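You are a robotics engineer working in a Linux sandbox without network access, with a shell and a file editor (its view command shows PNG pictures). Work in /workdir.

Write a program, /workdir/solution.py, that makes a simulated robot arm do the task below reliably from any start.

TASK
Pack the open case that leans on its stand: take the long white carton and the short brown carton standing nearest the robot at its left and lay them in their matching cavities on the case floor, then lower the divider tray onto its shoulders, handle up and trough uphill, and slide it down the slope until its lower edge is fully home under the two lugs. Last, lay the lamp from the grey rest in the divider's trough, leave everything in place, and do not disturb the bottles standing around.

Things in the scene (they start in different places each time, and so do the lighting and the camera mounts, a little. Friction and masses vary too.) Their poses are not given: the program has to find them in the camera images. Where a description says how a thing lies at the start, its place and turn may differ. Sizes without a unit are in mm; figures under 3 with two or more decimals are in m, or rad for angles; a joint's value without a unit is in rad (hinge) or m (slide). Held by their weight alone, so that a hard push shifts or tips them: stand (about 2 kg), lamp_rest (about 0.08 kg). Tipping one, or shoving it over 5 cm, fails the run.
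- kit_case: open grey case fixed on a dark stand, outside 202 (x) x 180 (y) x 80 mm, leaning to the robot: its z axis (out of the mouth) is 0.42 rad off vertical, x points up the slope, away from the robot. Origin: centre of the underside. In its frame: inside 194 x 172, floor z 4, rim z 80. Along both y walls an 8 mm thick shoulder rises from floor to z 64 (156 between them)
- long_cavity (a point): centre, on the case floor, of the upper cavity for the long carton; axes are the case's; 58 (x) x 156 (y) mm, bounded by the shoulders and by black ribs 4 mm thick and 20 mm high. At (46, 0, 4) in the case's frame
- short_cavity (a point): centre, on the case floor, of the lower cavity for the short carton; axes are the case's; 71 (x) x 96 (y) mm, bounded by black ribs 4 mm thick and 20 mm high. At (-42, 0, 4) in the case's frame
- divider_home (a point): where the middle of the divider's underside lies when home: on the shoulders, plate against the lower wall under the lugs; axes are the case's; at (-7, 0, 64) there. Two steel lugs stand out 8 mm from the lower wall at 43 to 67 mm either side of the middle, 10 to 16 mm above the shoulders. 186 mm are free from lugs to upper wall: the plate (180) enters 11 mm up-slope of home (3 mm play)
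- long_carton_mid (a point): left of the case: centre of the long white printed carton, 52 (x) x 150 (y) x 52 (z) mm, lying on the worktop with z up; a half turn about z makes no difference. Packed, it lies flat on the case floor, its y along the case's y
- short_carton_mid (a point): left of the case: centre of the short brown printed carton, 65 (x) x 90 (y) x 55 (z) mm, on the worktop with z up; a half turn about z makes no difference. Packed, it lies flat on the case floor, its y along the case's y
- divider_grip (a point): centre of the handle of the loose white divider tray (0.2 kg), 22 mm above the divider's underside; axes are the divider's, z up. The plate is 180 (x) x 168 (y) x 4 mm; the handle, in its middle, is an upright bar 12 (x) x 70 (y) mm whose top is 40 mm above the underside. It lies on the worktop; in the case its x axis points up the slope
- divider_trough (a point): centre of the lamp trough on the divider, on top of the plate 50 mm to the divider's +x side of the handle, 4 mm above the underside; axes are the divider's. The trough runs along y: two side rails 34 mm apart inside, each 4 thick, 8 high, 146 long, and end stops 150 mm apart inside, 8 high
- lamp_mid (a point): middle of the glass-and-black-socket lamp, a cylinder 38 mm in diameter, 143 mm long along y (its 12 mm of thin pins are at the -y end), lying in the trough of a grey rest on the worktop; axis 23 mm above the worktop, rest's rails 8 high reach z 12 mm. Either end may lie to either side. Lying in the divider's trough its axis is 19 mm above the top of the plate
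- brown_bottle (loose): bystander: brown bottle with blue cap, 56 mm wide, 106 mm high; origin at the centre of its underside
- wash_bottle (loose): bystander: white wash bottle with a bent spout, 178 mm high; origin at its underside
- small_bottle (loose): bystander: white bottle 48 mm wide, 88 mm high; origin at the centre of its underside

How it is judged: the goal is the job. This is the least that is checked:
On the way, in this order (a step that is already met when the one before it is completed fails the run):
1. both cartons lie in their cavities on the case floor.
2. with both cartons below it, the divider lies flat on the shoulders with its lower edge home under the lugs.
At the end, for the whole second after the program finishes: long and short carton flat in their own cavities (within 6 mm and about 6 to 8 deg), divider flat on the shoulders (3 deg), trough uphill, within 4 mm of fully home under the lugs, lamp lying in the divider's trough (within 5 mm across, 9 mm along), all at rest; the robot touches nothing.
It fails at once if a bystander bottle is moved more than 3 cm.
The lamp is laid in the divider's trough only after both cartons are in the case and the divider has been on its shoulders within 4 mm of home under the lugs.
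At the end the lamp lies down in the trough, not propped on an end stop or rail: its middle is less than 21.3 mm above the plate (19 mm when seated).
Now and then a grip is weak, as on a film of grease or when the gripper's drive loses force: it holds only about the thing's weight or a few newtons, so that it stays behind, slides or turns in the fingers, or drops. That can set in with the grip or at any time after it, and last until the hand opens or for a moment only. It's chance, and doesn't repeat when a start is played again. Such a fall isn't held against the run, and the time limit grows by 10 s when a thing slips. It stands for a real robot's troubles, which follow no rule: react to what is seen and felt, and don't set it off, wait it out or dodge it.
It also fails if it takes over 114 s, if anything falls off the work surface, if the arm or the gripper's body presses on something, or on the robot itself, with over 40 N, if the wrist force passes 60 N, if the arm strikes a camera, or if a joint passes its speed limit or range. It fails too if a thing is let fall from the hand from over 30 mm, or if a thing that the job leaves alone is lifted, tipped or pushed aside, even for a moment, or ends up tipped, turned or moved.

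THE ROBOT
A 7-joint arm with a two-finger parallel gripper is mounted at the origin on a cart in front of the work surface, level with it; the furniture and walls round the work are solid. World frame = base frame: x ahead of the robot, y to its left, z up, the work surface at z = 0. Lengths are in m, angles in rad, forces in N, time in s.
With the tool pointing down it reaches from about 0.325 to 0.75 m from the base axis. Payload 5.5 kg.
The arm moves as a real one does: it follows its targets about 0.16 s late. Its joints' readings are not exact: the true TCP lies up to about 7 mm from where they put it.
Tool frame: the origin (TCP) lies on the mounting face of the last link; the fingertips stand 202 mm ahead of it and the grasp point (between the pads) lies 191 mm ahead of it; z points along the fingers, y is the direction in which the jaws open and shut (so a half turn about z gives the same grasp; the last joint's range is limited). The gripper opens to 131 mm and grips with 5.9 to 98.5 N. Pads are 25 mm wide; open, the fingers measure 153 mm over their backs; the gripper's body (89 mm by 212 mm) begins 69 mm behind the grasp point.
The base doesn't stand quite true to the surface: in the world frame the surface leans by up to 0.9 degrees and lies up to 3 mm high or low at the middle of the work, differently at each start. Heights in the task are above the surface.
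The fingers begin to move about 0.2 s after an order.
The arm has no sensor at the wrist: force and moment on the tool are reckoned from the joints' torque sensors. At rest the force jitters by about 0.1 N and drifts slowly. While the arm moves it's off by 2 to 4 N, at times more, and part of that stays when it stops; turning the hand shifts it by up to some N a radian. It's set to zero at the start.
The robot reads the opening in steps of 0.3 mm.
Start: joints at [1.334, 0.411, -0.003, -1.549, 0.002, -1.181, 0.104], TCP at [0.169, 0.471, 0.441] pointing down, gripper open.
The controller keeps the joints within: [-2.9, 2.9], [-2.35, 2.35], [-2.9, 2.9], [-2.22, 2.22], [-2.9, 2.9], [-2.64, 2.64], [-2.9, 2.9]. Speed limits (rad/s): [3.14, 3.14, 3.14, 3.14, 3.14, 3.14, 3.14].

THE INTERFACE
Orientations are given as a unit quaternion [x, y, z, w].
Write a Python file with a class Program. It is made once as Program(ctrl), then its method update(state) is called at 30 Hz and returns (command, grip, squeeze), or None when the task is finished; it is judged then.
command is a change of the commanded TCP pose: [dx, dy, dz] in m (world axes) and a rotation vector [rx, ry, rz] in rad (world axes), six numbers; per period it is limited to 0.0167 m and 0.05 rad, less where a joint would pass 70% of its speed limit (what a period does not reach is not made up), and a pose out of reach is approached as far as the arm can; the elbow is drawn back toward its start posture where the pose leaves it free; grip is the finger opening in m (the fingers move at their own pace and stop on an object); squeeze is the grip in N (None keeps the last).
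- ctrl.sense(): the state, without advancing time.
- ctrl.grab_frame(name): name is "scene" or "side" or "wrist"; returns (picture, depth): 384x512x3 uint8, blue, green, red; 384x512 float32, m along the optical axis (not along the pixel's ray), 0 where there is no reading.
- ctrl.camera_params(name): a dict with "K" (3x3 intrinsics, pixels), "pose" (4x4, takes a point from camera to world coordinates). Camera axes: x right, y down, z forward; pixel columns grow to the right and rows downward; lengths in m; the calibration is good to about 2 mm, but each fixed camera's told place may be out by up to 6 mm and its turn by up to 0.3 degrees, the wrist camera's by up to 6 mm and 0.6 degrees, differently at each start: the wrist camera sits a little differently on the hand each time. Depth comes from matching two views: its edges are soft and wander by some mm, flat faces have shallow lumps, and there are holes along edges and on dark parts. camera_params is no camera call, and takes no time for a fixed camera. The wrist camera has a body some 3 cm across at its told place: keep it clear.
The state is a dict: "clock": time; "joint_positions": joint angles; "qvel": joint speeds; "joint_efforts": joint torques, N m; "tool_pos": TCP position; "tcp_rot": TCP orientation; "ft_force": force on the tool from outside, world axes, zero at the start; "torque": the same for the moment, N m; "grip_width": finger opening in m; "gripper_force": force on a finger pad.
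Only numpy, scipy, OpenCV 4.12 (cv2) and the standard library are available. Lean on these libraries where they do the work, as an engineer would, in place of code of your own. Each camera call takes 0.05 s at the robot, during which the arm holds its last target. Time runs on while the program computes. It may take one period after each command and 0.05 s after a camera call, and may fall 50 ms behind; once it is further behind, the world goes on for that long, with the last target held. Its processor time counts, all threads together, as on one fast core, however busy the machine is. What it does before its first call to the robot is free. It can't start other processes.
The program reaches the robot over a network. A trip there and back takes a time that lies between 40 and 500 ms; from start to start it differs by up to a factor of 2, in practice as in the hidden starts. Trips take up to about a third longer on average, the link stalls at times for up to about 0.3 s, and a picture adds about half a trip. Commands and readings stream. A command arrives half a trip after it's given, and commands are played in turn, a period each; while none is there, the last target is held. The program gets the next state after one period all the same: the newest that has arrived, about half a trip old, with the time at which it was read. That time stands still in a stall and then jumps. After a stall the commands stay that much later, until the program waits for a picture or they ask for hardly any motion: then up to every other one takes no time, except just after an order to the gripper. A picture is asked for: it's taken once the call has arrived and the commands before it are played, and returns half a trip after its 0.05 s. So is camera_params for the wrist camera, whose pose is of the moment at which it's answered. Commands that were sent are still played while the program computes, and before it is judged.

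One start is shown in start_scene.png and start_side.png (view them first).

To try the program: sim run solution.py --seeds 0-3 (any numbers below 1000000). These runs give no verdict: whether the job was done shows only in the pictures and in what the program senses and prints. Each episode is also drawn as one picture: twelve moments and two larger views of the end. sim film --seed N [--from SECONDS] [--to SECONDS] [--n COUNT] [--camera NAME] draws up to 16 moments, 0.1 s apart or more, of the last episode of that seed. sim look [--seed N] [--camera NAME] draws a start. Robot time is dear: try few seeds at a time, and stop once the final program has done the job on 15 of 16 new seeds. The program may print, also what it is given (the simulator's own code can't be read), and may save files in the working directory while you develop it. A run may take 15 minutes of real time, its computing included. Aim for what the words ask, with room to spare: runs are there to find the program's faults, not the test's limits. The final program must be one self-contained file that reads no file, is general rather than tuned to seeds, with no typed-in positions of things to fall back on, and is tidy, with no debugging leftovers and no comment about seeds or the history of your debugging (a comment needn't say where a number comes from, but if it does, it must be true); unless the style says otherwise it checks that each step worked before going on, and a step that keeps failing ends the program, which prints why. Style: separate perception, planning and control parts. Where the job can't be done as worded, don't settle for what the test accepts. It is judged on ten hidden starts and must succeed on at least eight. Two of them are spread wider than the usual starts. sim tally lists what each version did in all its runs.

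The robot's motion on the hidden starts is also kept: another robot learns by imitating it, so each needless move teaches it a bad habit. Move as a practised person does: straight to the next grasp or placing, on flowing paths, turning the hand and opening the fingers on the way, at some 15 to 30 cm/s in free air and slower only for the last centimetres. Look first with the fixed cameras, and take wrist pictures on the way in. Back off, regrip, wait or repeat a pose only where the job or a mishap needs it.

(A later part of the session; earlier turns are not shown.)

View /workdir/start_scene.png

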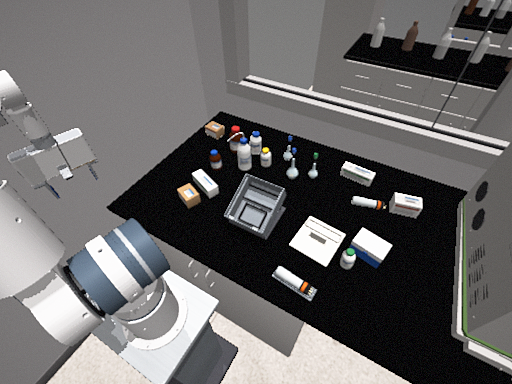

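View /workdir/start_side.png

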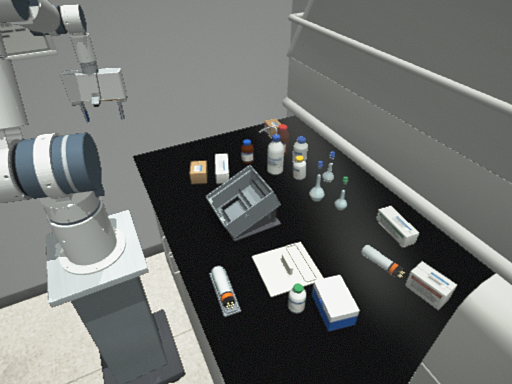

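```bash
cd /workdir && cat parts/1_model.py parts/2_perc.py
```

```bash
cd /workdir && cat parts/3_plan.py
```

```bash
cd /workdir && cat parts/4_ctrl.py; cat dev/wrap.py; ls dev data pics; wc -l parts/*
```

```text
"""Pack the leaning case: two cartons, the divider tray, then the lamp.

The file has four parts: shapes (what the things look like), perception (where they are),
planning (grasps and paths) and control (the command stream and the job's steps).
Poses are 4x4 matrices; a hand pose has its origin at the grasp point between the pads.
"""
import itertools
from dataclasses import dataclass

import cv2
import numpy as np
from scipy import ndimage
from scipy.spatial import ConvexHull, cKDTree
from scipy.spatial.transform import Rotation

MM = 1e-3
X, Y, Z = np.eye(3)


def shift(x=0.0, y=0.0, z=0.0):
    pose = np.eye(4)
    pose[:3, 3] = x, y, z
    return pose


def turn(rotvec):
    pose = np.eye(4)
    pose[:3, :3] = cv2.Rodrigues(np.asarray(rotvec, float))[0]
    return pose


def frame(origin, y_axis, z_axis):
    """The pose with the given z axis whose y axis is as near as can be to the given one."""
    z_axis = unit(z_axis)
    x_axis = unit(np.cross(y_axis, z_axis))
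    pose = shift(*origin)
    pose[:3, :3] = np.column_stack([x_axis, np.cross(z_axis, x_axis), z_axis])
    return pose


def unit(vectors):
    return vectors / np.maximum(np.linalg.norm(vectors, axis=-1, keepdims=True), 1e-12)


def apply(pose, points):
    return points @ pose[:3, :3].T + pose[:3, 3]


def inv(pose):
    return np.linalg.inv(pose)


def rotation_between(start, end):
    """World-axes rotation vector that turns one pose into the other."""
    return Rotation.from_matrix(end[:3, :3] @ start[:3, :3].T).as_rotvec()


def angle_between(start, end):
    return np.linalg.norm(rotation_between(start, end))


def between(start, end, share):
    pose = turn(share * rotation_between(start, end)) @ start
    pose[:3, 3] = start[:3, 3] + share * (end[:3, 3] - start[:3, 3])
    return pose


def spaced(start, end, step):
    return np.linspace(start, end, int(np.ceil(np.linalg.norm(end - start) / step)) + 1)


# ======================================================================================
# Shapes
# ======================================================================================

class Prism:
    """A convex polygon in x-z (anticlockwise, mm) drawn out along y.

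    shade is +1 if it looks lighter than what is behind it, -1 if darker, 0 if either.
    """

    def __init__(self, corners, y_from, y_to, shade):
        self.corners = np.insert(np.asarray(corners, float), 1, 0.0, axis=1) * MM
        self.ends = np.sort([y_from, y_to]) * MM
        self.normals = unit(np.cross(Y, np.roll(self.corners, -1, axis=0) - self.corners))
        self.shade = shade

    def outside(self, points):
        """How far the points are beyond the outermost face; negative inside."""
        sides = points @ self.normals.T - np.sum(self.corners * self.normals, axis=1)
        caps = np.abs(points[:, 1] - self.ends.mean()) - np.ptp(self.ends) / 2
        return np.maximum(sides.max(axis=1), caps)

    def sides(self):
        return zip(self.corners, np.roll(self.corners, -1, axis=0), self.normals,
                   np.roll(self.normals, 1, axis=0))

    def faces(self, step):
        """Sample points and the normal of each face."""
        for a, b, normal, _ in self.sides():
            rows = spaced(a, b, step)[:, None] + spaced(*np.outer(self.ends, Y), step)
            yield rows.reshape(-1, 3), normal
        low, high = self.corners.min(axis=0), self.corners.max(axis=0)
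        grid = spaced(low * X, high * X, step)[:, None] + spaced(low * Z, high * Z, step)
        for y, normal in zip(self.ends, (-Y, Y)):
            cap = grid.reshape(-1, 3) + y * Y
            yield cap[self.outside(cap) < 1e-6], normal

    def edges(self, step):
        """Sample points of each edge and the normals of the two faces that meet there."""
        def inner(a, b):
            line = spaced(a, b, step)
            return (line[1:] + line[:-1]) / 2
        for a, b, normal, previous in self.sides():
            yield inner(*(a + np.outer(self.ends, Y))), normal, previous
            for y, cap in zip(self.ends, (-Y, Y)):
                yield inner(a, b) + y * Y, normal, cap


def box(xs, ys, zs, shade=0):
    (x0, x1), (z0, z1) = sorted(xs), sorted(zs)
    return Prism([(x0, z0), (x1, z0), (x1, z1), (x0, z1)], *ys, shade)


def cylinder(radius, ys):
    angles = np.linspace(0, 2 * np.pi, 24, endpoint=False)
    return Prism(radius * np.column_stack([np.cos(angles), np.sin(angles)]), *ys, 0)


class Shape:
    """A union of prisms, sampled over its bare faces and along its convex edges."""

    def __init__(self, *parts):
        self.parts = parts
        gap = 0.3 * MM
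        skin, edges = [], []
        for part in parts:
            for points, normal in part.faces(4 * MM):
                bare = self.outside(points + gap * normal) > 0
                bounds = points.min(axis=0), points.max(axis=0)
                skin += [(point, normal, *bounds) for point in points[bare]]
            for points, first, second in part.edges(3 * MM):
                others = [other for other in parts if other is not part]
                for other in others:
                    points = points[other.outside(points) > gap]
                edges += [(point, first, second, part.shade * X) for point in points]
        self.skin, self.normals, self.face_low, self.face_high = np.array(skin).transpose(1, 0, 2)
        self.edge, self.edge_first, self.edge_second, shade = np.array(edges).transpose(1, 0, 2)
        self.edge_shade = shade[:, 0]
        self.low, self.high = self.skin.min(axis=0), self.skin.max(axis=0)

    def outside(self, points):
        return np.min([part.outside(points) for part in self.parts], axis=0)

    def in_bounds(self, points, margin):
        return np.all((points > self.low - margin) & (points < self.high + margin), axis=-1)

    def facing(self, eye):
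        """Which skin samples face the eye at better than a grazing angle."""
        return np.sum(unit(eye - self.skin) * self.normals, axis=1) > 0.1

    def outline(self, eye):
        """Contours and sharp creases seen from the eye: points, outward directions, shades."""
        sight = unit(eye - self.edge)
        fronts = [np.sum(sight * face, axis=1) > 0 for face in (self.edge_first, self.edge_second)]
        crease = (self.edge_shade == 0) & (np.sum(self.edge_first * self.edge_second, axis=1) < 0.5)
        on = (fronts[0] != fronts[1]) | (fronts[0] & crease)
        first, second = self.edge_first[on], self.edge_second[on]
        outward = unit(np.cross(np.cross(first, second), sight[on]))
        outward *= np.sign(np.sum(outward * (first + second), axis=1))[:, None]
        return self.edge[on], outward, self.edge_shade[on]


SIDES = (-1, 1)
CASE_LEAN = 0.42
CASE_RIM = 80 * MM
CASE = Shape(
    box((-97, 97), (-86, 86), (0, 4), 1),
    *[box((97 * s, 101 * s), (-86, 86), (0, 80), 1) for s in SIDES],
    *[box((-101, 101), (86 * s, 90 * s), (0, 80), 1) for s in SIDES],
    *[box((-97, 97), (78 * s, 86 * s), (4, 64), 1) for s in SIDES],              # shoulders
    *[box((-97, -89), (43 * s, 67 * s), (74, 80), 1) for s in SIDES],            # lugs
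    *[box((46 + 29 * s, 46 + 33 * s), (-78, 78), (4, 24), -1) for s in SIDES],   # ribs
    *[box((-42 + 35.5 * s, -42 + 39.5 * s), (-48, 48), (4, 24), -1) for s in SIDES],
    *[box((-81.5, -2.5), (48 * s, 52 * s), (4, 24), -1) for s in SIDES])
LONG_CARTON = Shape(box((-26, 26), (-75, 75), (-26, 26)))
SHORT_CARTON = Shape(box((-32.5, 32.5), (-45, 45), (-27.5, 27.5)))
DIVIDER = Shape(
    box((-90, 90), (-84, 84), (0, 4), 1),
    box((-6, 6), (-35, 35), (4, 40)),                                            # handle
    *[box((50 + 17 * s, 50 + 21 * s), (-73, 73), (4, 12)) for s in SIDES],       # rails
    *[box((33, 67), (75 * s, 79 * s), (4, 12)) for s in SIDES])                  # end stops
LAMP = Shape(cylinder(19, (-59.5, -28.5)), cylinder(17.7, (-28.5, 21)),          # socket, neck
             cylinder(18.8, (21, 71.5)))                                         # bulb
LAMP_BAND = -41 * MM                                                             # orange ring

GRASP_POINT = 191 * MM      # ahead of the TCP
MAX_OPENING = 131 * MM


def hand_boxes(opening):
    """Low and high corners, in the hand frame, of the fingers, the body and its bracket."""
    half = opening / MM / 2
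    return MM * np.array([[(-12.5, half, -69), (12.5, half + 11, 11)],
                          [(-12.5, -half - 11, -69), (12.5, -half, 11)],
                          [(-45, -106, -190), (45, 106, -69)],
                          [(-65, -20, -110), (-45, 20, -78)]])


def hand_points(opening):
    """Points over the leading faces of the hand."""
    return np.array([(x, y, high[2]) for low, high in hand_boxes(opening)
                     for x in spaced(low[0], high[0], 15 * MM)
                     for y in spaced(low[1], high[1], 15 * MM)])


def on_hand(points, opening):
    """Which points in the hand frame belong to the hand itself."""
    x, y, z = np.abs(points[:, 0]), np.abs(points[:, 1]), points[:, 2]
    finger = (x < 16 * MM) & (y > opening / 2 - 2 * MM) & (y < opening / 2 + 17 * MM) & (z < 14 * MM)
    return finger | ((x < 45 * MM) & (y < 110 * MM) & (z < -60 * MM))


def distance_to_hand(points, opening):
    """Distance of points in the hand frame from each of the hand's boxes."""
    low, high = hand_boxes(opening).transpose(1, 0, 2)
    return np.linalg.norm(points[:, None] - np.clip(points[:, None], low, high), axis=2)


@dataclass(eq=False)
class Grasp:
    hand: np.ndarray        # in the item's frame
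    width: float
    cost: float


def grasps(across, width, heights, slides=(0,), tilts=(0,), cost=0.0):
    """Grasps from above with the jaws along an axis of the item; the first of each list is best."""
    along = np.cross(Z, across)
    return [Grasp(frame(height * MM * Z + slide * MM * along, side * across, -Z) @ turn(tilt * Y),
                  width * MM, cost + abs(height - heights[0]) / 30 + abs(slide) / 40 + 2 * abs(tilt))
            for side, height, slide, tilt in itertools.product(SIDES, heights, slides, tilts)]


def edge_grasps(across, width, height, slide):
    """Grasps slanting in over a top edge, with which a fallen carton can be turned upright."""
    along = np.cross(Z, across)
    return [Grasp(frame(MM * (height * Z + end * slide * along), side * across, -Z - end * along),
                  width * MM, 3.0) for side, end in itertools.product(SIDES, SIDES)]


def rolls(*angles):
    return tuple(turn(angle * Y) for angle in angles)


@dataclass(eq=False)
class Item:
    name: str
    shape: Shape
    host: str               # the thing it is packed into
    seat: np.ndarray        # its packed pose in the host's frame
    let_go: np.ndarray      # where it is released, in the host's frame
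    approach: float         # height over that from which it is aimed
    narrows: float          # height over it from which there is little play
    tolerance: tuple        # largest accepted error along x, y, z (mm) and in angle
    grasps: list
    aliases: tuple          # turns that leave its shape as it is
    reversible: bool        # a half turn about z makes no difference


TILTS = (0, -0.3, 0.3)
SHORT = Item("short carton", SHORT_CARTON, "case",
             seat=shift(-42 * MM, 0, 31.5 * MM), let_go=shift(-42 * MM, 0, 33.5 * MM),
             approach=95 * MM, narrows=36 * MM, tolerance=(6, 6, 3.5, 0.09),
             grasps=grasps(X, 65, (11, 21), (0, -15, 15), TILTS)
             + grasps(Y, 90, (11, 21), (0, -15, 15), TILTS, cost=0.5)
             + edge_grasps(X, 65, 10, 27) + edge_grasps(Y, 90, 10, 15),
             aliases=rolls(0, np.pi), reversible=True)
LONG = Item("long carton", LONG_CARTON, "case",
            seat=shift(46 * MM, 0, 30 * MM), let_go=shift(46 * MM, 0, 32 * MM),
            approach=95 * MM, narrows=36 * MM, tolerance=(6, 6, 3.5, 0.07),
            grasps=grasps(X, 52, (11, 20), (0, -15, 15, -30, 30), TILTS) + edge_grasps(X, 52, 5, 45),
            aliases=rolls(0, np.pi / 2, np.pi, -np.pi / 2), reversible=True)
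TRAY = Item("divider", DIVIDER, "case",
            seat=shift(-7 * MM, 0, 64 * MM), let_go=shift(4 * MM, 0, 65.5 * MM),
            approach=48 * MM, narrows=39 * MM, tolerance=(2.5, 3.5, 2.5, 0.035),
            grasps=grasps(X, 12, (23,), (0,), TILTS), aliases=rolls(0), reversible=False)
BULB = Item("lamp", LAMP, "divider",
            seat=shift(50 * MM, 0, 23 * MM), let_go=shift(49.5 * MM, 0, 24.5 * MM),
            approach=55 * MM, narrows=15 * MM, tolerance=(4, 8, 2.2, 0.04),
            grasps=grasps(X, 36, (3,), (0, -12)) + grasps(X, 36, (7,), (0,), TILTS[1:]),
            aliases=rolls(0, -0.4, 0.4), reversible=True)
ITEMS = (SHORT, LONG, TRAY, BULB)       # in packing order
SHAPES = {"case": CASE, **{item.name: item.shape for item in ITEMS}}


# ======================================================================================
# Perception
# ======================================================================================

WORK_RADIUS = (0.25, 0.82)      # the ring round the base in which the job's things can lie
CELL = 4 * MM
CONFIRMED = 0.85                # least agreement between a pose and a wrist picture


class View:
    """One colour and depth picture with its camera."""

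    def __init__(self, image, depth, matrix, pose, nearest=0.0):
        self.image, self.depth, self.matrix, self.pose = image.astype(np.float32), depth, matrix, pose
        self.eye = pose[:3, 3]
        self.least_depth = cv2.erode(np.where(depth > 0, depth, np.inf), np.ones((5, 5)))
        self.worktop = np.zeros(3)
        steepness = cv2.dilate(depth, None) - cv2.erode(depth, None)
        rows, columns = np.nonzero((depth > nearest) & (steepness < 9 * depth / matrix[0, 0]))
        reach = depth[rows, columns]
        rays = np.column_stack([columns, rows, np.ones(len(reach))])
        self.points = apply(pose, rays @ inv(matrix).T * reach[:, None])
        self.colours = self.image[rows, columns]

    def keep(self, chosen):
        self.points, self.colours = self.points[chosen], self.colours[chosen]

    def standing(self):
        """The points higher than the divider's plate and the lamp's rest."""
        return self.points[height_over(self.worktop, self.points) > 15 * MM]

    def project(self, points):
        """Pixel columns, rows and depths of world points."""
        pixels = apply(inv(self.pose), points) @ self.matrix.T
        depth = pixels[..., 2]
        return pixels[..., 0] / depth, pixels[..., 1] / depth, depth

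    def behind(self, points, surely=False):
        """How far behind the points the camera saw a surface; NaN where it saw none.

        surely takes the nearest surface in the pixels round about, as depth edges are soft.
        """
        columns, rows, depth = self.project(points)
        seen = ndimage.map_coordinates(self.least_depth if surely else self.depth,
                                       [rows, columns], order=0)
        return np.where((seen > 0) & np.isfinite(seen), seen - depth, np.nan)
< truncated lines 343-510 >
... thing in reach; its heading is tried all round the front."""
    tall = points[(heights > 0.03) & in_work_area(points)]
    corner = tall[:, :2].min(axis=0)
    cells = tuple(((tall[:, :2] - corner) / (2 * CELL)).astype(int).T)
    grid = np.zeros(np.max(cells, axis=1) + 1)
    grid[cells] = 1
    density = ndimage.gaussian_filter(grid, 0.05 / (2 * CELL), mode="constant")
    middle = corner + 2 * CELL * np.array(np.unravel_index(density.argmax(), grid.shape))
    near = thinned(tall[np.linalg.norm(tall[:, :2] - middle, axis=1) < 0.17], 500)
    centre = shift(*middle, np.median(near[:, 2]))
    tries = [fit_pose(CASE, centre @ turn(yaw * Z) @ turn(-CASE_LEAN * Y) @ shift(z=-CASE_RIM / 2),
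                      views, near, WIDE, level=True) for yaw in (-0.5, 0.0, 0.5)]
    best = max(tries, key=lambda pose: explained(CASE, pose, near, 3 * MM).sum())
    best = fit_pose(CASE, best, views, tall, WIDE[-7:], level=True)
    return best if agreement(CASE, best, views[0], 12 * MM) > 0.5 else None


def find_carton(shape, points, heights):
    """The patch at the carton's height, and of its size, that is nearest the robot."""
    size = shape.high - shape.low
    found = []
    for patch in clusters(points[np.abs(heights - size[2]) < 7 * MM]):
        pose, sides = bounding_rectangle(patch)
        if np.all(sides < size[:2] + 35 * MM) and np.all(sides > 0.55 * size[:2]):
            found.append(pose @ shift(z=-size[2] / 2))
    return min(found, key=lambda pose: np.hypot(*pose[:2, 3]), default=None)


def find_divider(points, white_and_low):
    """The widest white patch on the worktop."""
    patch = max(clusters(points[white_and_low]), key=len, default=None)
    if patch is None:
        return None
    pose, sides = bounding_rectangle(patch)
    return divider_heading(pose @ shift(z=-4 * MM), points) if sides[0] > 0.12 else None


def divider_heading(pose, points):
    """The quarter turn of the plate that puts handle and trough under the raised points."""
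    local = apply(inv(pose), points)
    raised = points[DIVIDER.in_bounds(local, -4 * MM * (X + Y)) & (local[:, 2] > 7 * MM)]
    turns = [pose @ turn(k * np.pi / 2 * Z) for k in range(4)]
    features = cKDTree(DIVIDER.skin[DIVIDER.skin[:, 2] > 7 * MM])
    return max(turns, key=lambda guess: np.sum(
        features.query(apply(inv(guess), raised))[0] < 6 * MM))


def find_lamp(points, heights, orange):
    """A slim white patch of the lamp's height with the socket's orange band at one end."""
    found = []
    for patch in clusters(points[(heights > 25 * MM) & (heights < 48 * MM)]):
        pose, sides = bounding_rectangle(patch)
        band = apply(inv(pose), orange)
        band = band[(np.abs(band[:, 0]) < 25 * MM) & (np.abs(band[:, 1]) < 0.085)]
        if len(band) >= 5 and sides[0] < 0.06 and 0.06 < sides[1] < 0.16:
            along = np.median(band[:, 1])
            pose = pose @ shift(y=along) @ turn(np.pi * (along > 0) * Z)
            found.append(pose @ shift(y=-LAMP_BAND, z=-13 * MM))
    return min(found, key=lambda pose: np.hypot(*pose[:2, 3]), default=None)


def camera_twist(points):
    """The turn that squares up the flat side of the gripper's body (points in the hand frame)."""
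    side = points[np.all(np.abs(points - [25 * MM, 0, -0.112]) < [0.012, 0.09, 0.014], axis=1)]
    if len(side) < 500:
        return np.zeros(3)
    design = np.column_stack([side[:, 1:], np.ones(len(side))])
    flat = np.ones(len(side), bool)
    for _ in range(3):
        plane = np.linalg.lstsq(design[flat], side[flat, 0], rcond=None)[0]
        flat = np.abs(design @ plane - side[:, 0]) < 1 * MM
    return np.clip(np.cross([1, -plane[0], -plane[1]], X), -0.012, 0.012)


def camera_offset(points, opening):
    """Where the wrist camera shows the pads, less where they are (points in the hand frame)."""
    root, front = -39 * MM, 10.5 * MM
    points = points[np.all(np.abs(points - [0, 0, -25 * MM]) < [0.025, 0.09, 0.025], axis=1)]
    offsets = []
    for side in SIDES:
        across = points[:, 1] - side * opening / 2
        near = (np.abs(across) < 10 * MM) & (points[:, 2] > -28 * MM)
        if near.sum() < 50:
            return np.zeros(3)
        face = side * np.percentile(side * across[near], 20)
        pad = np.abs(across - face) < 1 * MM
        offsets.append([np.percentile(points[pad, 0], 98) - front, np.median(across[pad]),
                        np.percentile(points[pad, 2], 2) - root])
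    return np.mean(offsets, axis=0)


def lying(middle, axis, up):
    """The pose of the lamp along an axis, rolled so that its z is as near up as can be."""
    return frame(middle, axis, up - axis * (axis @ up))


def top_patch(points):
    """The largest flat patch among the points that faces upward, and its normal."""
    sample = thinned(points, 600)
    a, b, c = sample[np.random.default_rng(0).integers(len(sample), size=(3, 150))]
    normals = unit(np.cross(b - a, c - a))
    normals *= np.sign(normals[:, 2:])
    on = np.abs(sample @ normals.T - np.sum(a * normals, axis=1)) < 2 * MM
    best = np.argmax(on.sum(axis=0) * (normals[:, 2] > 0.6))
    patch = points[np.abs((points - a[best]) @ normals[best]) < 2.5 * MM]
    return max(clusters(patch, CELL), key=len, default=patch), normals[best]


def resting_guesses(item, points, orange):
    """Poses in which the item could give rise to a cluster of points."""
    if item is BULB:
        middle = points.mean(axis=0)
        axis = np.linalg.eigh(np.cov((points - middle).T))[1][:, 2]
        band = orange[np.linalg.norm(orange - middle, axis=1) < 0.08]
        if len(band) < 10:
            return []
        ring = np.median(band - middle, axis=0) @ axis
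        pose = lying(middle + ring * axis, -np.sign(ring) * axis, Z)
        return [pose @ shift(y=-LAMP_BAND, z=-14 * MM)]
    patch, up = top_patch(points)
    top, _ = bounding_rectangle(patch, up if up[2] > 0.6 else Z)
    if item is TRAY:
        return [divider_heading(top @ shift(z=-4 * MM), points)]
    size = item.shape.high
    return [top @ shift(z=-size[2]),
            top @ shift(z=-size[0]) @ turn(np.pi / 2 * Y),
            top @ shift(z=-size[1]) @ turn(np.pi / 2 * Z) @ turn(np.pi / 2 * X)]


class Scene:
    """Where everything is believed to be: poses by name, and a cloud of what stands up."""

    def __init__(self, views):
        planes = [fit_worktop(view.points[in_work_area(view.points)]) for view in views]
        self.worktop = np.mean(planes, axis=0)
        for view, plane in zip(views, planes):
            view.points[:, 2] += (height_over(plane, view.points)
                                  - height_over(self.worktop, view.points))
            view.keep(self.over_bench(view.points))
        points = np.vstack([view.points for view in views])
        colours = np.vstack([view.colours for view in views])
        heights = height_over(self.worktop, points)
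        self.cloud = self.sparse(points[heights > 15 * MM])
        self.poses = dict.fromkeys(SHAPES)
        self.poses["case"] = find_case(views, points, heights)
        if self.poses["case"] is None:
            return
        in_case = apply(inv(self.poses["case"]), points)
        loose = in_work_area(points) & ~CASE.in_bounds(in_case, 10 * MM)
        white, brown = loose & is_white(colours), loose & is_brown(colours)
        for item, chosen in ((LONG, white), (SHORT, brown)):
            chosen = chosen & (in_case[:, 1] > 0)
            self.poses[item.name] = find_carton(item.shape, points[chosen], heights[chosen])
        self.poses["divider"] = find_divider(points, white & (heights < 12 * MM))
        self.poses["lamp"] = find_lamp(points[white], heights[white],
                                       points[loose & is_orange(colours)])
        self.starts = dict(self.poses)
        self.unmoved = set(SHAPES)
        self.fixtures = cKDTree(self.without(self.cloud, SHAPES, 20 * MM))

    def over_bench(self, points):
        heights = height_over(self.worktop, points)
        return ((points[:, 0] > 0.2) & (np.linalg.norm(points, axis=1) < 1.1)
                & (heights > -15 * MM) & (heights < 0.215))

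    @staticmethod
    def sparse(points):
        cells = (points / CELL).astype(np.int64) @ [1 << 20, 1 << 10, 1]
        return points[np.unique(cells, return_index=True)[1]]

    def without(self, points, names, margin):
        """The points that do not belong to the named things."""
        for name in names:
            if self.poses[name] is not None:
                points = points[~explained(SHAPES[name], self.poses[name], points, margin)]
        return points

    def in_case(self, pose):
        return CASE.in_bounds(apply(inv(self.poses["case"]), pose[:3, 3]), [0.01, 0.01, 0.06])

    def up_from(self, pose):
        """The direction in which a thing lying at this pose comes free."""
        return self.poses["case"][:3, 2] if self.in_case(pose) else Z

    def take_in(self, view):
        """Strip the worktop from a wrist picture and renew the cloud where the picture sees."""
        view.keep(self.over_bench(view.points))
        light = view.colours.min(axis=1) > 90
        plane = fit_worktop(view.points[~light])
        view.worktop = self.worktop = self.worktop if plane is None else plane
        view.keep((height_over(self.worktop, view.points) > 8 * MM) | light)
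        seen_through = view.behind(self.cloud, surely=True) > 4 * MM
        self.cloud = self.sparse(np.vstack([self.cloud[~seen_through], view.standing()[::3]]))

    def note_start(self, name):
        """Keep the close measurement of where an item first lay, as a free place for it."""
        if name in self.unmoved:
            self.starts[name] = self.poses[name]
            self.unmoved.remove(name)

    def forget(self, name):
        """The item has been taken from where it lay."""
        self.cloud = self.without(self.cloud, [name], 8 * MM)
        self.poses[name] = None

    def points_for(self, name, view, margin=5 * MM):
        """The picture's points that may belong to the named thing."""
        points = view.points if name == "divider" else view.standing()
        return self.without(points, [other for other in SHAPES if other != name], margin)

    def fit(self, name, guess, view, points):
        """The refined pose and how well the picture agrees with it."""
        pose = guess
        for _ in range(3):
            before, pose = pose, fit_pose(SHAPES[name], pose, [view], points, FINE, contour=True)
            if np.linalg.norm(pose[:3, 3] - before[:3, 3]) < 14 * MM:
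                break
        if name == "lamp":
            pose = lying(pose[:3, 3], pose[:3, 1], guess[:3, 2])
        return pose, agreement(SHAPES[name], pose, view)

    def measure(self, name, view):
        """Refine a pose from a wrist picture; False if the thing is not where it was thought."""
        pose, score = self.fit(name, self.poses[name], view, self.points_for(name, view))
        if score < CONFIRMED:
            return False
        if name == "case":
            motion = pose @ inv(self.poses["case"])
            for item in ITEMS:
                if self.poses[item.name] is not None and self.in_case(self.poses[item.name]):
                    self.poses[item.name] = motion @ self.poses[item.name]
        self.poses[name] = pose
        return True

    def strays(self, name, view, margin):
        """The largest clusters in reach that no known thing and no fixed clutter accounts for."""
        points = self.points_for(name, view, margin)
        points = thinned(points[in_work_area(points)], 8000)
        points = points[np.isinf(self.fixtures.query(points, distance_upper_bound=12 * MM)[0])]
        return sorted(clusters(points, 1.5 * CELL, least=40), key=len, reverse=True)[:3]

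    def sighting(self, item, view):
        """Where a fixed camera shows something of the item's colour that was not there before."""
        view.worktop = self.worktop
        coloured = (is_brown if item is SHORT else is_white)(view.colours)
        view.keep(coloured & self.over_bench(view.points))
        return [cluster.mean(axis=0) for cluster in self.strays(item.name, view, 20 * MM)[:1]]

    def search(self, item, view):
        """Find an item anywhere in a wrist picture, however it lies."""
        orange = view.points[is_orange(view.colours)]
        points = self.points_for(item.name, view)
        best, most = None, 0
        for cluster in self.strays(item.name, view, 5 * MM):
            for guess in resting_guesses(item, cluster, orange):
                pose, score = self.fit(item.name, guess, view, points)
                share = explained(item.shape, pose, cluster, 3 * MM).mean()
                sunk = height_over(view.worktop, apply(pose, item.shape.edge)).min() < -5 * MM
                if score >= CONFIRMED and share > 0.5 and not sunk and score * share > most:
                    best, most = pose, score * share
            if best is not None:
                self.poses[item.name] = (lying(best[:3, 3], best[:3, 1], self.up_from(best))
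                                         if item is BULB else best)
                return True
        return False

    def still_there(self, item, view):
        return agreement(item.shape, self.poses[item.name], view) >= CONFIRMED

    def locate(self, item, view):
        return self.measure(item.name, view) or self.search(item, view)

    def measure_held(self, item, hand, grasp, view):
        """The grasp as it really is, allowing for a slide or a turn between the pads."""
        points = self.points_for(item.name, view)
        for tilt, sag in ((0, 0), (0, 14), (-0.4, 6), (0.4, 6), (-0.8, 6), (0.8, 6)):
            guess = hand @ turn(tilt * Y) @ shift(z=sag * MM) @ inv(grasp.hand)
            pose, score = self.fit(item.name, guess, view, points)
            actual = inv(pose) @ hand
            centred = abs((actual[:3, 3] - grasp.hand[:3, 3]) @ grasp.hand[:3, 1]) < 4 * MM
            if score >= CONFIRMED and centred and actual[:3, 1] @ grasp.hand[:3, 1] > 0.99:
                self.cloud = self.cloud[~explained(item.shape, pose, self.cloud, 8 * MM)]
                view.keep(~explained(item.shape, pose, view.points, 5 * MM))
                return Grasp(actual, grasp.width, grasp.cost)
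        return None

    def seat_error(self, item):
        """Offset from its seat along the host's axes (mm), and the angle it is out by."""
        pose = inv(self.poses[item.host] @ item.seat) @ self.poses[item.name]
        if item is BULB:
            angle = np.arccos(min(1.0, abs(pose[1, 1])))
        else:
            angle = min(angle_between(turn(half * np.pi * Z), pose @ alias)
                        for alias in item.aliases for half in range(1 + item.reversible))
        return np.r_[pose[:3, 3] / MM, angle]

    def divider_on_shoulders(self):
        error = self.seat_error(TRAY)
        return abs(error[0]) < 18 and np.all(np.abs(error[1:]) <= TRAY.tolerance[1:])
```

```text

# ======================================================================================
# Planning
# ======================================================================================

JOINT_AXES = np.array([Z, Y, Z, -Y, Z, -Y, Z])
LINKS = np.array([0.3554 * Z, 0.1194 * Y, 0.4363 * Z, -0.0977 * Y, 0.3494 * Z, -0.0742 * Y,
                  0.1821 * Z])
JOINT_LIMITS = np.array([2.9, 2.35, 2.9, 2.22, 2.9, 2.64, 2.9])
START_POSTURE = np.array([1.334, 0.411, -0.003, -1.549, 0.002, -1.181, 0.104])

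HOVER = 105 * MM            # height over a grasp from which the item is looked at
HEADROOM = 25 * MM          # kept over obstacles on the way
ELBOW_ROOM = 20 * MM        # kept beside them
RELEASE_GAP = 5 * MM        # how far each finger opens to let go
FREE_SPEED = 0.27
DESCENT_DRIFT = 0.01        # a straight descent ends this share of its length to the left


def kinematics(joints):
    """The hand pose and its Jacobian."""
    pose, axes, origins = np.eye(4), [], []
    for axis, link, angle in zip(JOINT_AXES, LINKS, joints):
        axes.append(pose[:3, :3] @ axis)
        origins.append(pose[:3, 3])
        pose = pose @ turn(axis * angle) @ shift(*link)
    pose = pose @ turn(np.pi * Z) @ shift(z=GRASP_POINT)
    return pose, np.hstack([np.cross(axes, pose[:3, 3] - origins), axes]).T


def wrist_turn(hand):
    """Roughly the last joint's angle at a hand pose."""
    heading = np.arctan2(hand[1, 3], hand[0, 3]) - np.arctan2(-hand[0, 1], hand[1, 1]) + np.pi
    return (heading + np.pi) % (2 * np.pi) - np.pi


def reachable(hand):
    """Whether the arm can take the hand there without its joints running into their stops."""
    joints = START_POSTURE.copy()
    joints[0], joints[6] = np.arctan2(hand[1, 3], hand[0, 3]), wrist_turn(hand)
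    limits = JOINT_LIMITS - [0, 0, 1.9, 0.01, 1.3, 0, 0.08]
    for _ in range(25):
        pose, jacobian = kinematics(joints)
        error = np.r_[hand[:3, 3] - pose[:3, 3], rotation_between(pose, hand)]
        if np.linalg.norm(error) < 1e-3:
            return True
        pushed_out = (np.abs(joints) >= limits) & (joints * (jacobian.T @ error) > 0)
        jacobian[:, pushed_out] = 0
        step = jacobian.T @ np.linalg.solve(jacobian @ jacobian.T + 1e-4 * np.eye(6), error)
        joints = np.clip(joints + step * min(1, 0.4 / max(np.abs(step).max(), 1e-9)), -limits, limits)
    return False


def hand_rotation(start, goal):
    """The rotation between two hand poses, the way round that the last joint allows."""
    rotation = rotation_between(start, goal)
    swing = np.arctan2(goal[1, 3], goal[0, 3]) - np.arctan2(start[1, 3], start[0, 3])
    about_z = swing - (wrist_turn(goal) - wrist_turn(start))
    if abs(about_z - rotation[2]) > np.pi:
        rotation *= 1 - 2 * np.pi / np.linalg.norm(rotation)
    return rotation


def raised(pose, offset):
    return shift(*offset) @ pose


def hand_for(item, pose, grasp, near):
    """The least turned hand pose in reach that brings a held item to a pose."""
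    options = [pose @ turn(half * np.pi * Z) @ grasp.hand for half in range(1 + item.reversible)]
    options.sort(key=lambda hand: np.linalg.norm(hand_rotation(near, hand)))
    return next((hand for hand in options if reachable(hand)), options[0])


def placing_pose(item, grasp, scene, near):
    """The hand pose for letting go in the case; None if the hand does not fit with this grasp."""
    host = scene.poses[item.host]
    hand = hand_for(item, host @ item.let_go, grasp, near)
    outline = np.vstack([hand_points(grasp.width), hand_points(grasp.width + 2 * RELEASE_GAP)])
    for extra in (0, 2 * MM, 4 * MM, 6 * MM):
        higher = raised(hand, extra * host[:3, 2])
        room = min(SHAPES[name].outside(apply(inv(scene.poses[name]) @ higher, outline)).min()
                   for name in {"case", item.host})
        if room > 1.5 * MM and hand[:3, 2] @ host[:3, 2] < -0.8:
            return higher
    return None


def parking_pose(item, grasp, scene, near):
    """The hand pose that puts a held item down upright where it lay at the start."""
    hand = hand_for(item, scene.starts[item.name], grasp, near)
    lowest = height_over(scene.worktop, apply(hand, hand_points(grasp.width))).min()
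    return raised(hand, max(2 * MM, 15 * MM - lowest) * Z)


def crowding(hand, opening, up, obstacles):
    """A cost that grows as obstacles come near the hand on its way down to a grasp."""
    room = np.array([5, 5, 14, 14]) * MM
    cost = 0.0
    for height in (0, 0.04):
        distances = distance_to_hand(apply(inv(raised(hand, height * up)), obstacles), opening)
        cost += np.sum(np.maximum(1 - distances / room, 0) ** 2)
    return 0.25 * cost


@dataclass
class Pick:
    grasp: Grasp
    pose: np.ndarray        # of the item
    opening: float
    up: np.ndarray          # the way in and out, along the pads

    @property
    def hand(self):
        return self.pose @ self.grasp.hand


def choose_pick(item, scene, current):
    """The plainest grasp that is clear, in reach and fit for placing; None if all are blocked."""
    found = scene.poses[item.name]
    up = scene.up_from(found)
    obstacles = np.vstack([scene.without(scene.cloud, [item.name], 8 * MM),
                           apply(scene.poses["case"], CASE.skin[CASE.skin[:, 2] > 0.05][::3])])
    obstacles = obstacles[np.linalg.norm(obstacles[:, :2] - found[:2, 3], axis=1) < 0.22]
    options = []
    for alias, grasp in itertools.product(item.aliases, item.grasps):
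        hand = found @ alias @ grasp.hand
        slant, jaws = np.arccos(np.clip(-hand[:3, 2] @ up, -1, 1)), hand[:3, 1]
        if slant < 0.9:
            cost = grasp.cost + 0.5 * slant + 0.4 * np.linalg.norm(hand_rotation(current, hand))
            along_pads = unit(up - jaws * (jaws @ up))
            options += [(cost + extra, Pick(grasp, found @ alias, grasp.width + 2 * gap, along_pads))
                        for gap, extra in ((12 * MM, 0.0), (5 * MM, 0.25))]
    best, least = None, 25.0
    for cost, pick in sorted(options, key=lambda option: option[0]):
        if cost >= least:
            break
        hand = pick.hand
        if height_over(scene.worktop, apply(hand, hand_points(pick.opening))).min() < 3 * MM:
            continue
        cost += crowding(hand, pick.opening, pick.up, obstacles)
        if cost < least:
            goal = placing_pose(item, pick.grasp, scene, hand)
            if goal is None:
                cost, goal = cost + 3, parking_pose(item, pick.grasp, scene, hand)
            cost += 6 * (not reachable(hand)) + 4 * (not reachable(goal))
        if cost < least:
            best, least = pick, cost
    return best


def lookout_pose(place, scene, current):
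    """A hand pose from which the wrist camera has a clear, wide view round a place."""
    height = max(0.2, skyline(scene)(place[None])[0] + 0.11)
    radius = np.hypot(*place[:2])
    spot = place[:2] * np.clip(radius, 0.36, 0.68) / radius
    options = [frame([*spot, height], turn(yaw * Z)[:3, :3] @ current[:3, 1], -Z) @ shift(x=-0.04)
               for yaw in (0, -0.6, 0.6)]
    return next((hand for hand in options if reachable(hand)), options[0])


def skyline(scene):
    """A function that gives the height of whatever stands at or near places."""
    cell, corner = 2 * CELL, np.array([-0.4, -1.2])
    grid = np.zeros((200, 300))

    def cells(points):
        return tuple(np.clip((points[:, :2] - corner) // cell, 0, np.array(grid.shape) - 1)
                     .astype(int).T)
    points = np.vstack([scene.cloud, apply(scene.poses["case"], CASE.edge)])
    np.maximum.at(grid, cells(points), points[:, 2])
    grid = ndimage.maximum_filter(grid, 2 * int(ELBOW_ROOM / cell) + 1)
    return lambda points: grid[cells(points)]


def transfer(start, goal, outline, scene):
    """Waypoints (pose, speed) of the lowest arch that takes the outline's points over everything."""
    shares = np.linspace(0, 1, 25)
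    rotation, travel = hand_rotation(start, goal), goal[:3, 3] - start[:3, 3]
    heights = skyline(scene)
    poses, lift = [], []
    for share in shares:
        pose = raised(start, share * travel)
        pose[:3, :3] = turn(share * rotation)[:3, :3] @ start[:3, :3]
        points = apply(pose, outline)
        poses.append(pose)
        lift.append(np.max(heights(points) + HEADROOM - points[:, 2]))
    # The goal is known to be free, however near it is to things.
    distance = np.linalg.norm(travel[:2])
    lift = np.array(lift) - max(lift[-1], 0) * np.clip(1 - (1 - shares) * distance / 0.08, 0, 1)
    lift = np.maximum(lift, 0.3 * distance * shares * (1 - shares))
    hull = ConvexHull(np.vstack([np.column_stack([shares, lift]), [(0, -1), (1, -1)]]))
    crest = np.sort(hull.vertices[hull.vertices < len(shares)])
    lift = np.interp(shares, shares[crest], lift[crest])
    return [(raised(pose, up * Z), FREE_SPEED) for pose, up in zip(poses, lift)] + [(goal, FREE_SPEED)]


def way_in(item, goal, case, joints):
    """Waypoints that line a held item up over its place and lower it, slowly where it is tight."""
    up = case[:3, 2]
    goal = raised(goal, -DESCENT_DRIFT * item.approach * case[:3, 1])
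    # With the elbow at its stop the arm has to swivel fast, and strays unless given time.
    pace = 0.45 if abs(joints[3]) > JOINT_LIMITS[3] - 0.04 else 1.0
    return [(raised(goal, (item.approach - 8 * MM) * up), 0.13),
            (raised(goal, item.narrows * up), 0.12 * pace), (goal, 0.04 * pace)]


def timed(start, waypoints, period, blend):
    """One hand pose a period along the waypoints, with corners rounded over the blend time."""
    turn_rate = 1.0
    poses = np.array([start] + [pose for pose, _ in waypoints])
    quaternions = Rotation.from_matrix(poses[:, :3, :3]).as_quat()
    times = [0.0]
    for k, (pose, speed) in enumerate(waypoints):
        quaternions[k + 1] *= np.copysign(1, quaternions[k + 1] @ quaternions[k])
        lengths = [np.linalg.norm(apply(pose, point) - apply(poses[k], point))
                   for point in (0 * Z, -GRASP_POINT * Z)]
        times.append(times[-1] + max(lengths[0] / speed, lengths[1] / 0.42,
                                     angle_between(poses[k], pose) / turn_rate, 1e-6))
    window = np.hanning(round(blend / period) + 2)[1:-1]
    ticks = np.arange(2 - len(window), times[-1] / period + len(window)) * period
    samples = np.column_stack([
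        np.convolve(np.interp(ticks, times, values), window / window.sum(), "valid")
        for values in np.hstack([poses[:, :3, 3], quaternions]).T])
    path = np.tile(np.eye(4), (len(samples), 1, 1))
    path[:, :3, 3], path[:, :3, :3] = samples[:, :3], Rotation.from_quat(samples[:, 3:]).as_matrix()
    return path
```

```text

# ======================================================================================
# Control
# ======================================================================================

PERIOD = 1 / 30
SQUEEZE = 16.0              # low enough that a jammed thing slips before the wrist is overloaded
LIGHT_SQUEEZE = 6.0
ATTEMPTS = 5


class Mishap(Exception):
    """A step went wrong in a way that another attempt may mend."""


class Failure(Exception):
    """The job cannot go on."""


class Arm:
    """Streams hand poses. The moving methods are generators that yield one command a period."""

    def __init__(self, ctrl):
        self.ctrl = ctrl
        self.state = ctrl.sense()
        self.target = kinematics(START_POSTURE)[0]
        self.stride = np.zeros(3)
        self.opening, self.squeeze = MAX_OPENING, SQUEEZE
        self.mount = self.matrix = None

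    @property
    def hand(self):
        pose = shift(*self.state["tool_pos"])
        pose[:3, :3] = Rotation.from_quat(self.state["tcp_rot"]).as_matrix()
        return pose @ shift(z=GRASP_POINT)

    def distance_to(self, pose):
        return np.linalg.norm(self.hand[:3, 3] - pose[:3, 3])

    def holds(self, grasp):
        return abs(self.state["grip_width"] - grasp.width) < 5 * MM

    def force_guard(self, direction, limit):
        """A test for whether something has begun to push the hand in a direction."""
        rest = self.state["ft_force"] @ direction
        return lambda: self.state["ft_force"] @ direction - rest > limit

    def step_to(self, pose):
        tcp = -GRASP_POINT * Z
        command = np.r_[apply(pose, tcp) - apply(self.target, tcp),
                        rotation_between(self.target, pose)]
        self.stride, self.target = pose[:3, 3] - self.target[:3, 3], pose
        return command

    def pause(self, seconds, until=lambda: False):
        for _ in range(round(seconds / PERIOD)):
            if until():
                return
            yield self.step_to(self.target)

    def follow(self, waypoints, blend=0.3, stop=lambda: False):
        """Run along waypoints; True if it got there, False if it was stopped."""
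        for pose in timed(self.target, waypoints, PERIOD, blend):
            if stop():
                return False
            yield self.step_to(pose)
        return True

    def brake(self):
        stride = self.stride
        for share in (0.85, 0.65, 0.45, 0.25, 0.1):
            yield self.step_to(raised(self.target, share * stride))

    def close(self, up):
        """Grip, easing upward so that the settling arm does not press the thing down."""
        self.opening, self.squeeze = 0.0, SQUEEZE
        start = self.target
        for tick in range(45):
            if self.state["gripper_force"] > 0.25 * SQUEEZE or self.state["grip_width"] < 2 * MM:
                return
            yield self.step_to(raised(start, np.clip(0.2 * (tick - 4), 0, 1.5) * MM * up))

    def open(self, opening):
        self.opening = opening
        yield from self.pause(1.5, lambda: self.state["grip_width"] > opening - 4 * MM)

    def fixed_view(self, name):
        camera = self.ctrl.camera_params(name)
        return View(*self.ctrl.grab_frame(name), camera["K"], camera["pose"])

    def look(self, settle, exact):
        """A wrist picture without the hand's own points; if exact, once the arm is seen at rest."""
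        yield from self.pause(settle)
        if exact:
            yield from self.pause(0.5, lambda: self.distance_to(self.target) < 1.5 * MM)
        image, depth = self.ctrl.grab_frame("wrist")
        self.state = self.ctrl.sense()
        hand, opening = self.hand, self.state["grip_width"]
        if self.mount is None:
            self.calibrate(image, depth, opening)
        self.resync(exact)
        view = View(image, depth, self.matrix, hand @ self.mount, nearest=0.11)
        view.keep(~on_hand(apply(inv(hand), view.points), opening))
        return view

    def calibrate(self, image, depth, opening):
        """Take the camera's told place on the hand and correct it by how it sees the hand."""
        camera = self.ctrl.camera_params("wrist")
        self.state = self.ctrl.sense()
        self.matrix, told = camera["K"], inv(self.hand) @ camera["pose"]
        points = View(image, depth, self.matrix, told).points
        twist = turn(camera_twist(points))
        self.mount = raised(twist @ told, -camera_offset(apply(twist, points), opening))

    def resync(self, at_rest):
        """Commands that the arm could not follow are lost: draw the target toward the readings."""
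        if self.distance_to(self.target) > (3 if at_rest else 8) * MM:
            self.target = self.hand
        elif at_rest:
            self.target = between(self.target, self.hand, 0.35)


class Program:
    """The job, step by step."""

    def __init__(self, ctrl):
        self.arm = Arm(ctrl)
        self.scene = None
        self.packed = set()
        self.steps = self.run()

    def update(self, state):
        self.arm.state = state
        command = next(self.steps, None)
        return None if command is None else (command, self.arm.opening, self.arm.squeeze)

    def run(self):
        try:
            self.scene = Scene([self.arm.fixed_view(name) for name in ("scene", "side")])
            for name, pose in self.scene.poses.items():
                if pose is None:
                    raise Failure(f"cannot find the {name}")
            attempts = dict.fromkeys(ITEMS, 0)
            while item := next((item for item in ITEMS if item not in self.packed), None):
                if attempts[item] == ATTEMPTS:
                    raise Failure(f"the {item.name} is not in place after {ATTEMPTS} attempts")
                attempts[item] += 1
                try:
                    yield from self.pack(item)
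                except Mishap as mishap:
                    print(f"{item.name}: {mishap}")
            print("The case is packed.")
        except Failure as failure:
            print(f"Stopped: {failure}.")

    def pack(self, item):
        """One attempt at bringing an item from where it lies to its seat."""
        pick = yield from self.reach(item)
        if item is TRAY and self.scene.divider_on_shoulders():
            gap = (pick.opening - pick.grasp.width) / 2
        else:
            yield from self.grip(pick)
            yield from self.place(item, pick)
            gap = RELEASE_GAP
        way_out = (yield from self.slide_home(gap)) if item is TRAY else []
        yield from self.check(item, way_out)

    # ---- looking ---------------------------------------------------------------------

    def look(self, settle=0.2, exact=False):
        view = yield from self.arm.look(settle, exact)
        self.scene.take_in(view)
        return view

    def measure_case(self, view):
        if not self.scene.measure("case", view):
            raise Failure("the case is not where it was")

    def assess(self, item):
        """Note whether an item that has just been measured lies in its seat."""
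        error = self.scene.seat_error(item)
        seated = np.all(np.abs(error) <= item.tolerance)
        if seated != (item in self.packed) or not seated:
            print("{}: {}, off by {:.1f}, {:.1f}, {:.1f} mm and {:.3f} rad".format(
                item.name, "in place" if seated else "not in place", *error))
        (self.packed.add if seated else self.packed.discard)(item)

    def check(self, item, way_out):
        """Draw the open hand out of the case and see whether what it has put there lies right."""
        arm, scene = self.arm, self.scene
        case = scene.poses["case"]
        start = way_out[-1][0] if way_out else arm.target
        height = max(CASE_RIM + 75 * MM - apply(inv(case), start[:3, 3])[2], 30 * MM)
        yield from arm.follow(way_out + [(raised(start, 25 * MM * case[:3, 2]), 0.12),
                                         (raised(start, height * case[:3, 2]), 0.22)], blend=0.35)
        view = yield from self.look(settle=0.07)
        self.measure_case(view)
        found = scene.locate(item, view)
        if item in (SHORT, LONG):
            for other in self.packed & {SHORT, LONG}:
                if not scene.still_there(other, view) and scene.locate(other, view):
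                    self.assess(other)
        if found:
            self.assess(item)
        else:
            yield from self.find_again(item, arm.hand[:3, 3])

    def find_again(self, item, place):
        """Look for a lost item round a place, then wherever the fixed cameras suggest."""
        arm, scene = self.arm, self.scene
        scene.poses[item.name] = None
        for camera in (None, "scene", "side"):
            for spot in [place] if camera is None else scene.sighting(item, arm.fixed_view(camera)):
                yield from self.travel(lookout_pose(spot, scene, arm.target), 0.09)
                view = yield from self.look()
                case_seen = scene.measure("case", view)
                if scene.search(item, view):
                    if case_seen and scene.in_case(scene.poses[item.name]):
                        self.assess(item)
                    return
        raise Failure(f"cannot find the {item.name}")

    # ---- picking ---------------------------------------------------------------------

    def travel(self, goal, opening):
        """Take the empty hand over everything to a pose, setting the fingers on the way."""
        outline = hand_points(max(opening, self.arm.opening))
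        self.arm.opening = opening
        yield from self.arm.follow(transfer(self.arm.target, goal, outline, self.scene), blend=0.5)

    def plan_pick(self, item):
        pick = choose_pick(item, self.scene, self.arm.target)
        if pick is None:
            raise Failure(f"the {item.name} lies where the fingers cannot get round it")
        return pick

    def reach(self, item):
        """Bring the open fingers round the item, with a close look at it on the way in."""
        arm, scene = self.arm, self.scene
        pick = self.plan_pick(item)
        yield from self.travel(raised(pick.hand, HOVER * pick.up), pick.opening)
        in_case = scene.in_case(pick.pose)
        view = yield from self.look(exact=in_case)
        if in_case:
            scene.measure("case", view)
        if not scene.locate(item, view):
            yield from self.find_again(item, pick.hand[:3, 3])
            raise Mishap("it was not where it was expected")
        scene.note_start(item.name)
        pick = self.plan_pick(item)
        hand, up, arm.opening = pick.hand, pick.up, pick.opening
        way = []
        if (np.linalg.norm(np.cross(hand[:3, 3] - arm.target[:3, 3], up)) > 35 * MM
                or angle_between(hand, arm.target) > 0.5):
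            way = transfer(arm.target, raised(hand, HOVER * up), hand_points(pick.opening), scene)
        above = raised(hand, 0.6 * HOVER * up)
        way += [(above, 0.2), (raised(hand, 15 * MM * up), 0.07 if in_case else 0.18), (hand, 0.07)]
        if not (yield from arm.follow(way, stop=arm.force_guard(up, 10.0))):
            yield from arm.follow([(above, 0.15)], blend=0.15)
            raise Mishap("the fingers met something on the way down")
        return pick

    def grip(self, pick):
        arm = self.arm
        yield from arm.close(pick.up)
        yield from arm.pause(0.4, lambda: arm.holds(pick.grasp))
        if not arm.holds(pick.grasp):
            yield from arm.open(max(pick.opening, arm.state["grip_width"] + 2 * RELEASE_GAP))
            yield from arm.follow([(raised(pick.hand, HOVER * pick.up), 0.15)])
            raise Mishap("the fingers did not close squarely on it")

    # ---- placing ---------------------------------------------------------------------

    def carry(self, item, grasp, way, goal, source=None):
        """Take a held item along a way and on, over everything, to a hand pose."""
        arm = self.arm
        outline = np.vstack([hand_points(grasp.width), apply(inv(grasp.hand), item.shape.edge[::3])])
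        way = way + transfer(way[-1][0] if way else arm.target, goal, outline, self.scene)
        if not (yield from arm.follow(way, blend=0.5, stop=lambda: not arm.holds(grasp))):
            yield from self.after_slip(item, source)

    def after_slip(self, item, source=None):
        """The fingers are empty: the item has stayed where it lay, or has to be looked for."""
        place = self.arm.hand[:3, 3]
        yield from self.arm.brake()
        print(f"{item.name}: it slipped out of the fingers")
        if source is not None and np.linalg.norm(place[:2] - source[:2, 3]) < 40 * MM:
            self.scene.poses[item.name] = source
        else:
            yield from self.find_again(item, place)
        raise Mishap("carrying on from where it lies")

    def place(self, item, pick):
        """Carry the gripped item to the case, aim it from a wrist picture, lower it and let go."""
        arm, scene, grasp = self.arm, self.scene, pick.grasp
        up = scene.poses["case"][:3, 2]
        lift = raised(arm.target, pick.up * (0.07 if scene.in_case(pick.pose) else 0.025))
        scene.forget(item.name)
        goal = placing_pose(item, grasp, scene, arm.target)
        if goal is None:
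            yield from self.park(item, grasp, [(lift, 0.12)], pick.pose)
        # The divider would hide the case, so it stops short and the camera looks past its edge.
        aim = raised(goal, item.approach * up) @ shift(x=-45 * MM if item is TRAY else 0)
        yield from self.carry(item, grasp, [(lift, 0.12)], aim, pick.pose)
        for _ in range(3):
            view = yield from self.look(exact=True)
            if not arm.holds(grasp):
                yield from self.after_slip(item)
            seen = scene.measure_held(item, arm.hand, grasp, view)
            self.measure_case(view)
            goal = None if seen is None else placing_pose(item, seen, scene, arm.target)
            grasp = seen or grasp
            if goal is None:
                break
            if (yield from self.lower(item, grasp, goal)):
                scene.poses[item.name] = goal @ inv(grasp.hand)
                arm.squeeze = LIGHT_SQUEEZE
                yield from arm.open(grasp.width + 2 * RELEASE_GAP)
                return
            held = arm.holds(grasp)
            if not held:
                arm.opening = grasp.width
            yield from arm.follow([(raised(goal, item.approach * up), 0.15), (aim, 0.15)], blend=0.15)
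            if not held:
                yield from self.after_slip(item)
            print(f"{item.name}: it met something on the way in")
        yield from self.park(item, grasp, [])

    def lower(self, item, grasp, goal):
        """Line up over the opening and go straight in; False if it jams or is lost."""
        arm, case = self.arm, self.scene.poses["case"]
        way = way_in(item, goal, case, arm.state["joint_positions"])
        blocked = arm.force_guard(case[:3, 2], 6.0)
        arrived = yield from arm.follow(way, stop=lambda: blocked() or not arm.holds(grasp))
        return arrived or (arm.holds(grasp) and arm.distance_to(goal) < 4 * MM)

    def park(self, item, grasp, way, source=None):
        """Put an item that cannot go in as it is held back where it first lay."""
        arm, scene = self.arm, self.scene
        goal = parking_pose(item, grasp, scene, arm.target)
        yield from self.carry(item, grasp, way, raised(goal, 45 * MM * Z), source)
        blocked = arm.force_guard(Z, 6.0)
        yield from arm.follow([(goal, 0.04)], stop=lambda: blocked() or not arm.holds(grasp))
        yield from arm.open(grasp.width + 3 * RELEASE_GAP)
        scene.poses[item.name] = goal @ inv(grasp.hand)
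        yield from arm.follow([(raised(goal, 0.07 * Z), 0.15)])
        raise Mishap("put down for a better grasp")

    def slide_home(self, gap):
        """Push the divider down the slope by its handle; returns the way to free the finger."""
        arm, scene = self.arm, self.scene
        uphill = scene.poses["case"][:3, 0]
        home = raised(arm.target, -(scene.seat_error(TRAY)[0] * MM + gap) * uphill)
        arm.squeeze = LIGHT_SQUEEZE
        yield from arm.follow([(raised(home, 3 * MM * uphill), 0.045),
                               (raised(home, -1 * MM * uphill), 0.015)],
                              blend=0.2, stop=arm.force_guard(uphill, 6.0))
        scene.poses["divider"] = scene.poses["case"] @ TRAY.seat
        return [(raised(arm.target, 4 * MM * uphill), 0.025)]
import pickle,time,os,traceback
exec(open('/workdir/solution.py').read())
np.set_printoptions(precision=1,suppress=True,linewidth=200)
Base=Program; REC=dict(states=[],views=[],fits=[],fixed=[]); 
_fit=Scene.fit
def fit(self,name,guess,view,points):
    p,s=_fit(self,name,guess,view,points)
    REC['fits'].append((len(REC['views'])-1,name,guess,p,s))
    print(f'      fit {name} score {s:.2f} moved',(inv(guess)@p)[:3,3]*1000,guess[:3,:3].T@rotation_between(guess,p)*1000)
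    return p,s
Scene.fit=fit
_look=Arm.look
def look(self,*a):
    v=yield from _look(self,*a)
    print(f"   t={self.state['clock']:.2f} look",(self.hand[:3,3]-self.target[:3,3])*1000,'w',round(self.state['grip_width']*1000,1),'q',np.round(self.state['joint_positions'],2).tolist())
    REC['views'].append((v.image.astype(np.uint8),v.depth,v.matrix,v.pose,self.hand,dict(self.state)))
    return v
Arm.look=look
_fv=Arm.fixed_view
def fv(self,n):
    v=_fv(self,n);REC['fixed'].append((v.image.astype(np.uint8),v.depth,v.matrix,v.pose));return v
Arm.fixed_view=fv
_cg=choose_pick
def choose_pick(item,*a,**k):
    t=time.process_time();r=_cg(item,*a,**k)
    if r: print(f'      grasp {item.name} cost {r.grasp.cost:.2f} at',r.grasp.hand[:3,3]*1000,'z',r.grasp.hand[:3,2],'open',round(r.opening*1000),f'{time.process_time()-t:.2f}s')
    return r
class Program(Base):
    hook=None
    def update(s,st):
        t=time.process_time()
        try: r=Base.update(s,st)
        except Exception: traceback.print_exc(file=__import__('sys').stdout); r=None
        if r is not None and s.hook: r=s.hook(st,r)
        REC['states'].append((st,s.arm.target,s.arm.opening,time.process_time()-t))
        if r is None:
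            c=s.scene.starts['case'];tag='%d_%d'%(c[0,3]*1000,c[1,3]*1000)
            pickle.dump(REC,open(f'/workdir/data/run_{tag}.pkl','wb'));print('saved',tag)
        return r
data:
ex0.pkl
ex1.pkl
log1.txt
log2.txt
poses.pkl
run_498_100.pkl
run_511_10.pkl
run_564_21.pkl
run_573_76.pkl
run_595_-19.pkl
run_606_38.pkl
run_640_-37.pkl
run_640_-60.pkl
run_662_-79.pkl
run_re511_10.pkl
run_re564_21.pkl
run_re595_-19.pkl
run_re606_38.pkl
run_re640_-37.pkl
run_re640_-60.pkl
s0.pkl
s1.pkl
s10.pkl
s11.pkl
s2.pkl
s3.pkl
s4.pkl
s5.pkl
s6.pkl
s7.pkl
s8.pkl
s9.pkl

dev:
ed.py
edit1.py
explore.py
explore2.py
explore3.py
fing.py
fp.py
grab.py
kin.py
plot.py
refit.py
replay.py
servo.py
show.py
t1.py
t10.py
t2.py
t3.py
t4.py
t5.py
t6.py
t7.py
t8.py
t9.py
tl.py
v2.py
view.py
wrap.py

pics:
a.png
a1.png
all.png
b.png
c.png
film_13_0.png
film_14_7.png
film_15_0.png
film_16_1.png
film_18_1.png
film_18_2.png
film_22_10.png
film_22_7.png
film_22_8.png
film_22_9.png
film_26_11.png
film_26_12.png
film_26_7.png
film_26_9.png
look_1.png
o0.png
raw.png
  295 parts/1_model.py
  513 parts/2_perc.py
  228 parts/3_plan.py
  359 parts/4_ctrl.py
 1395 total
```

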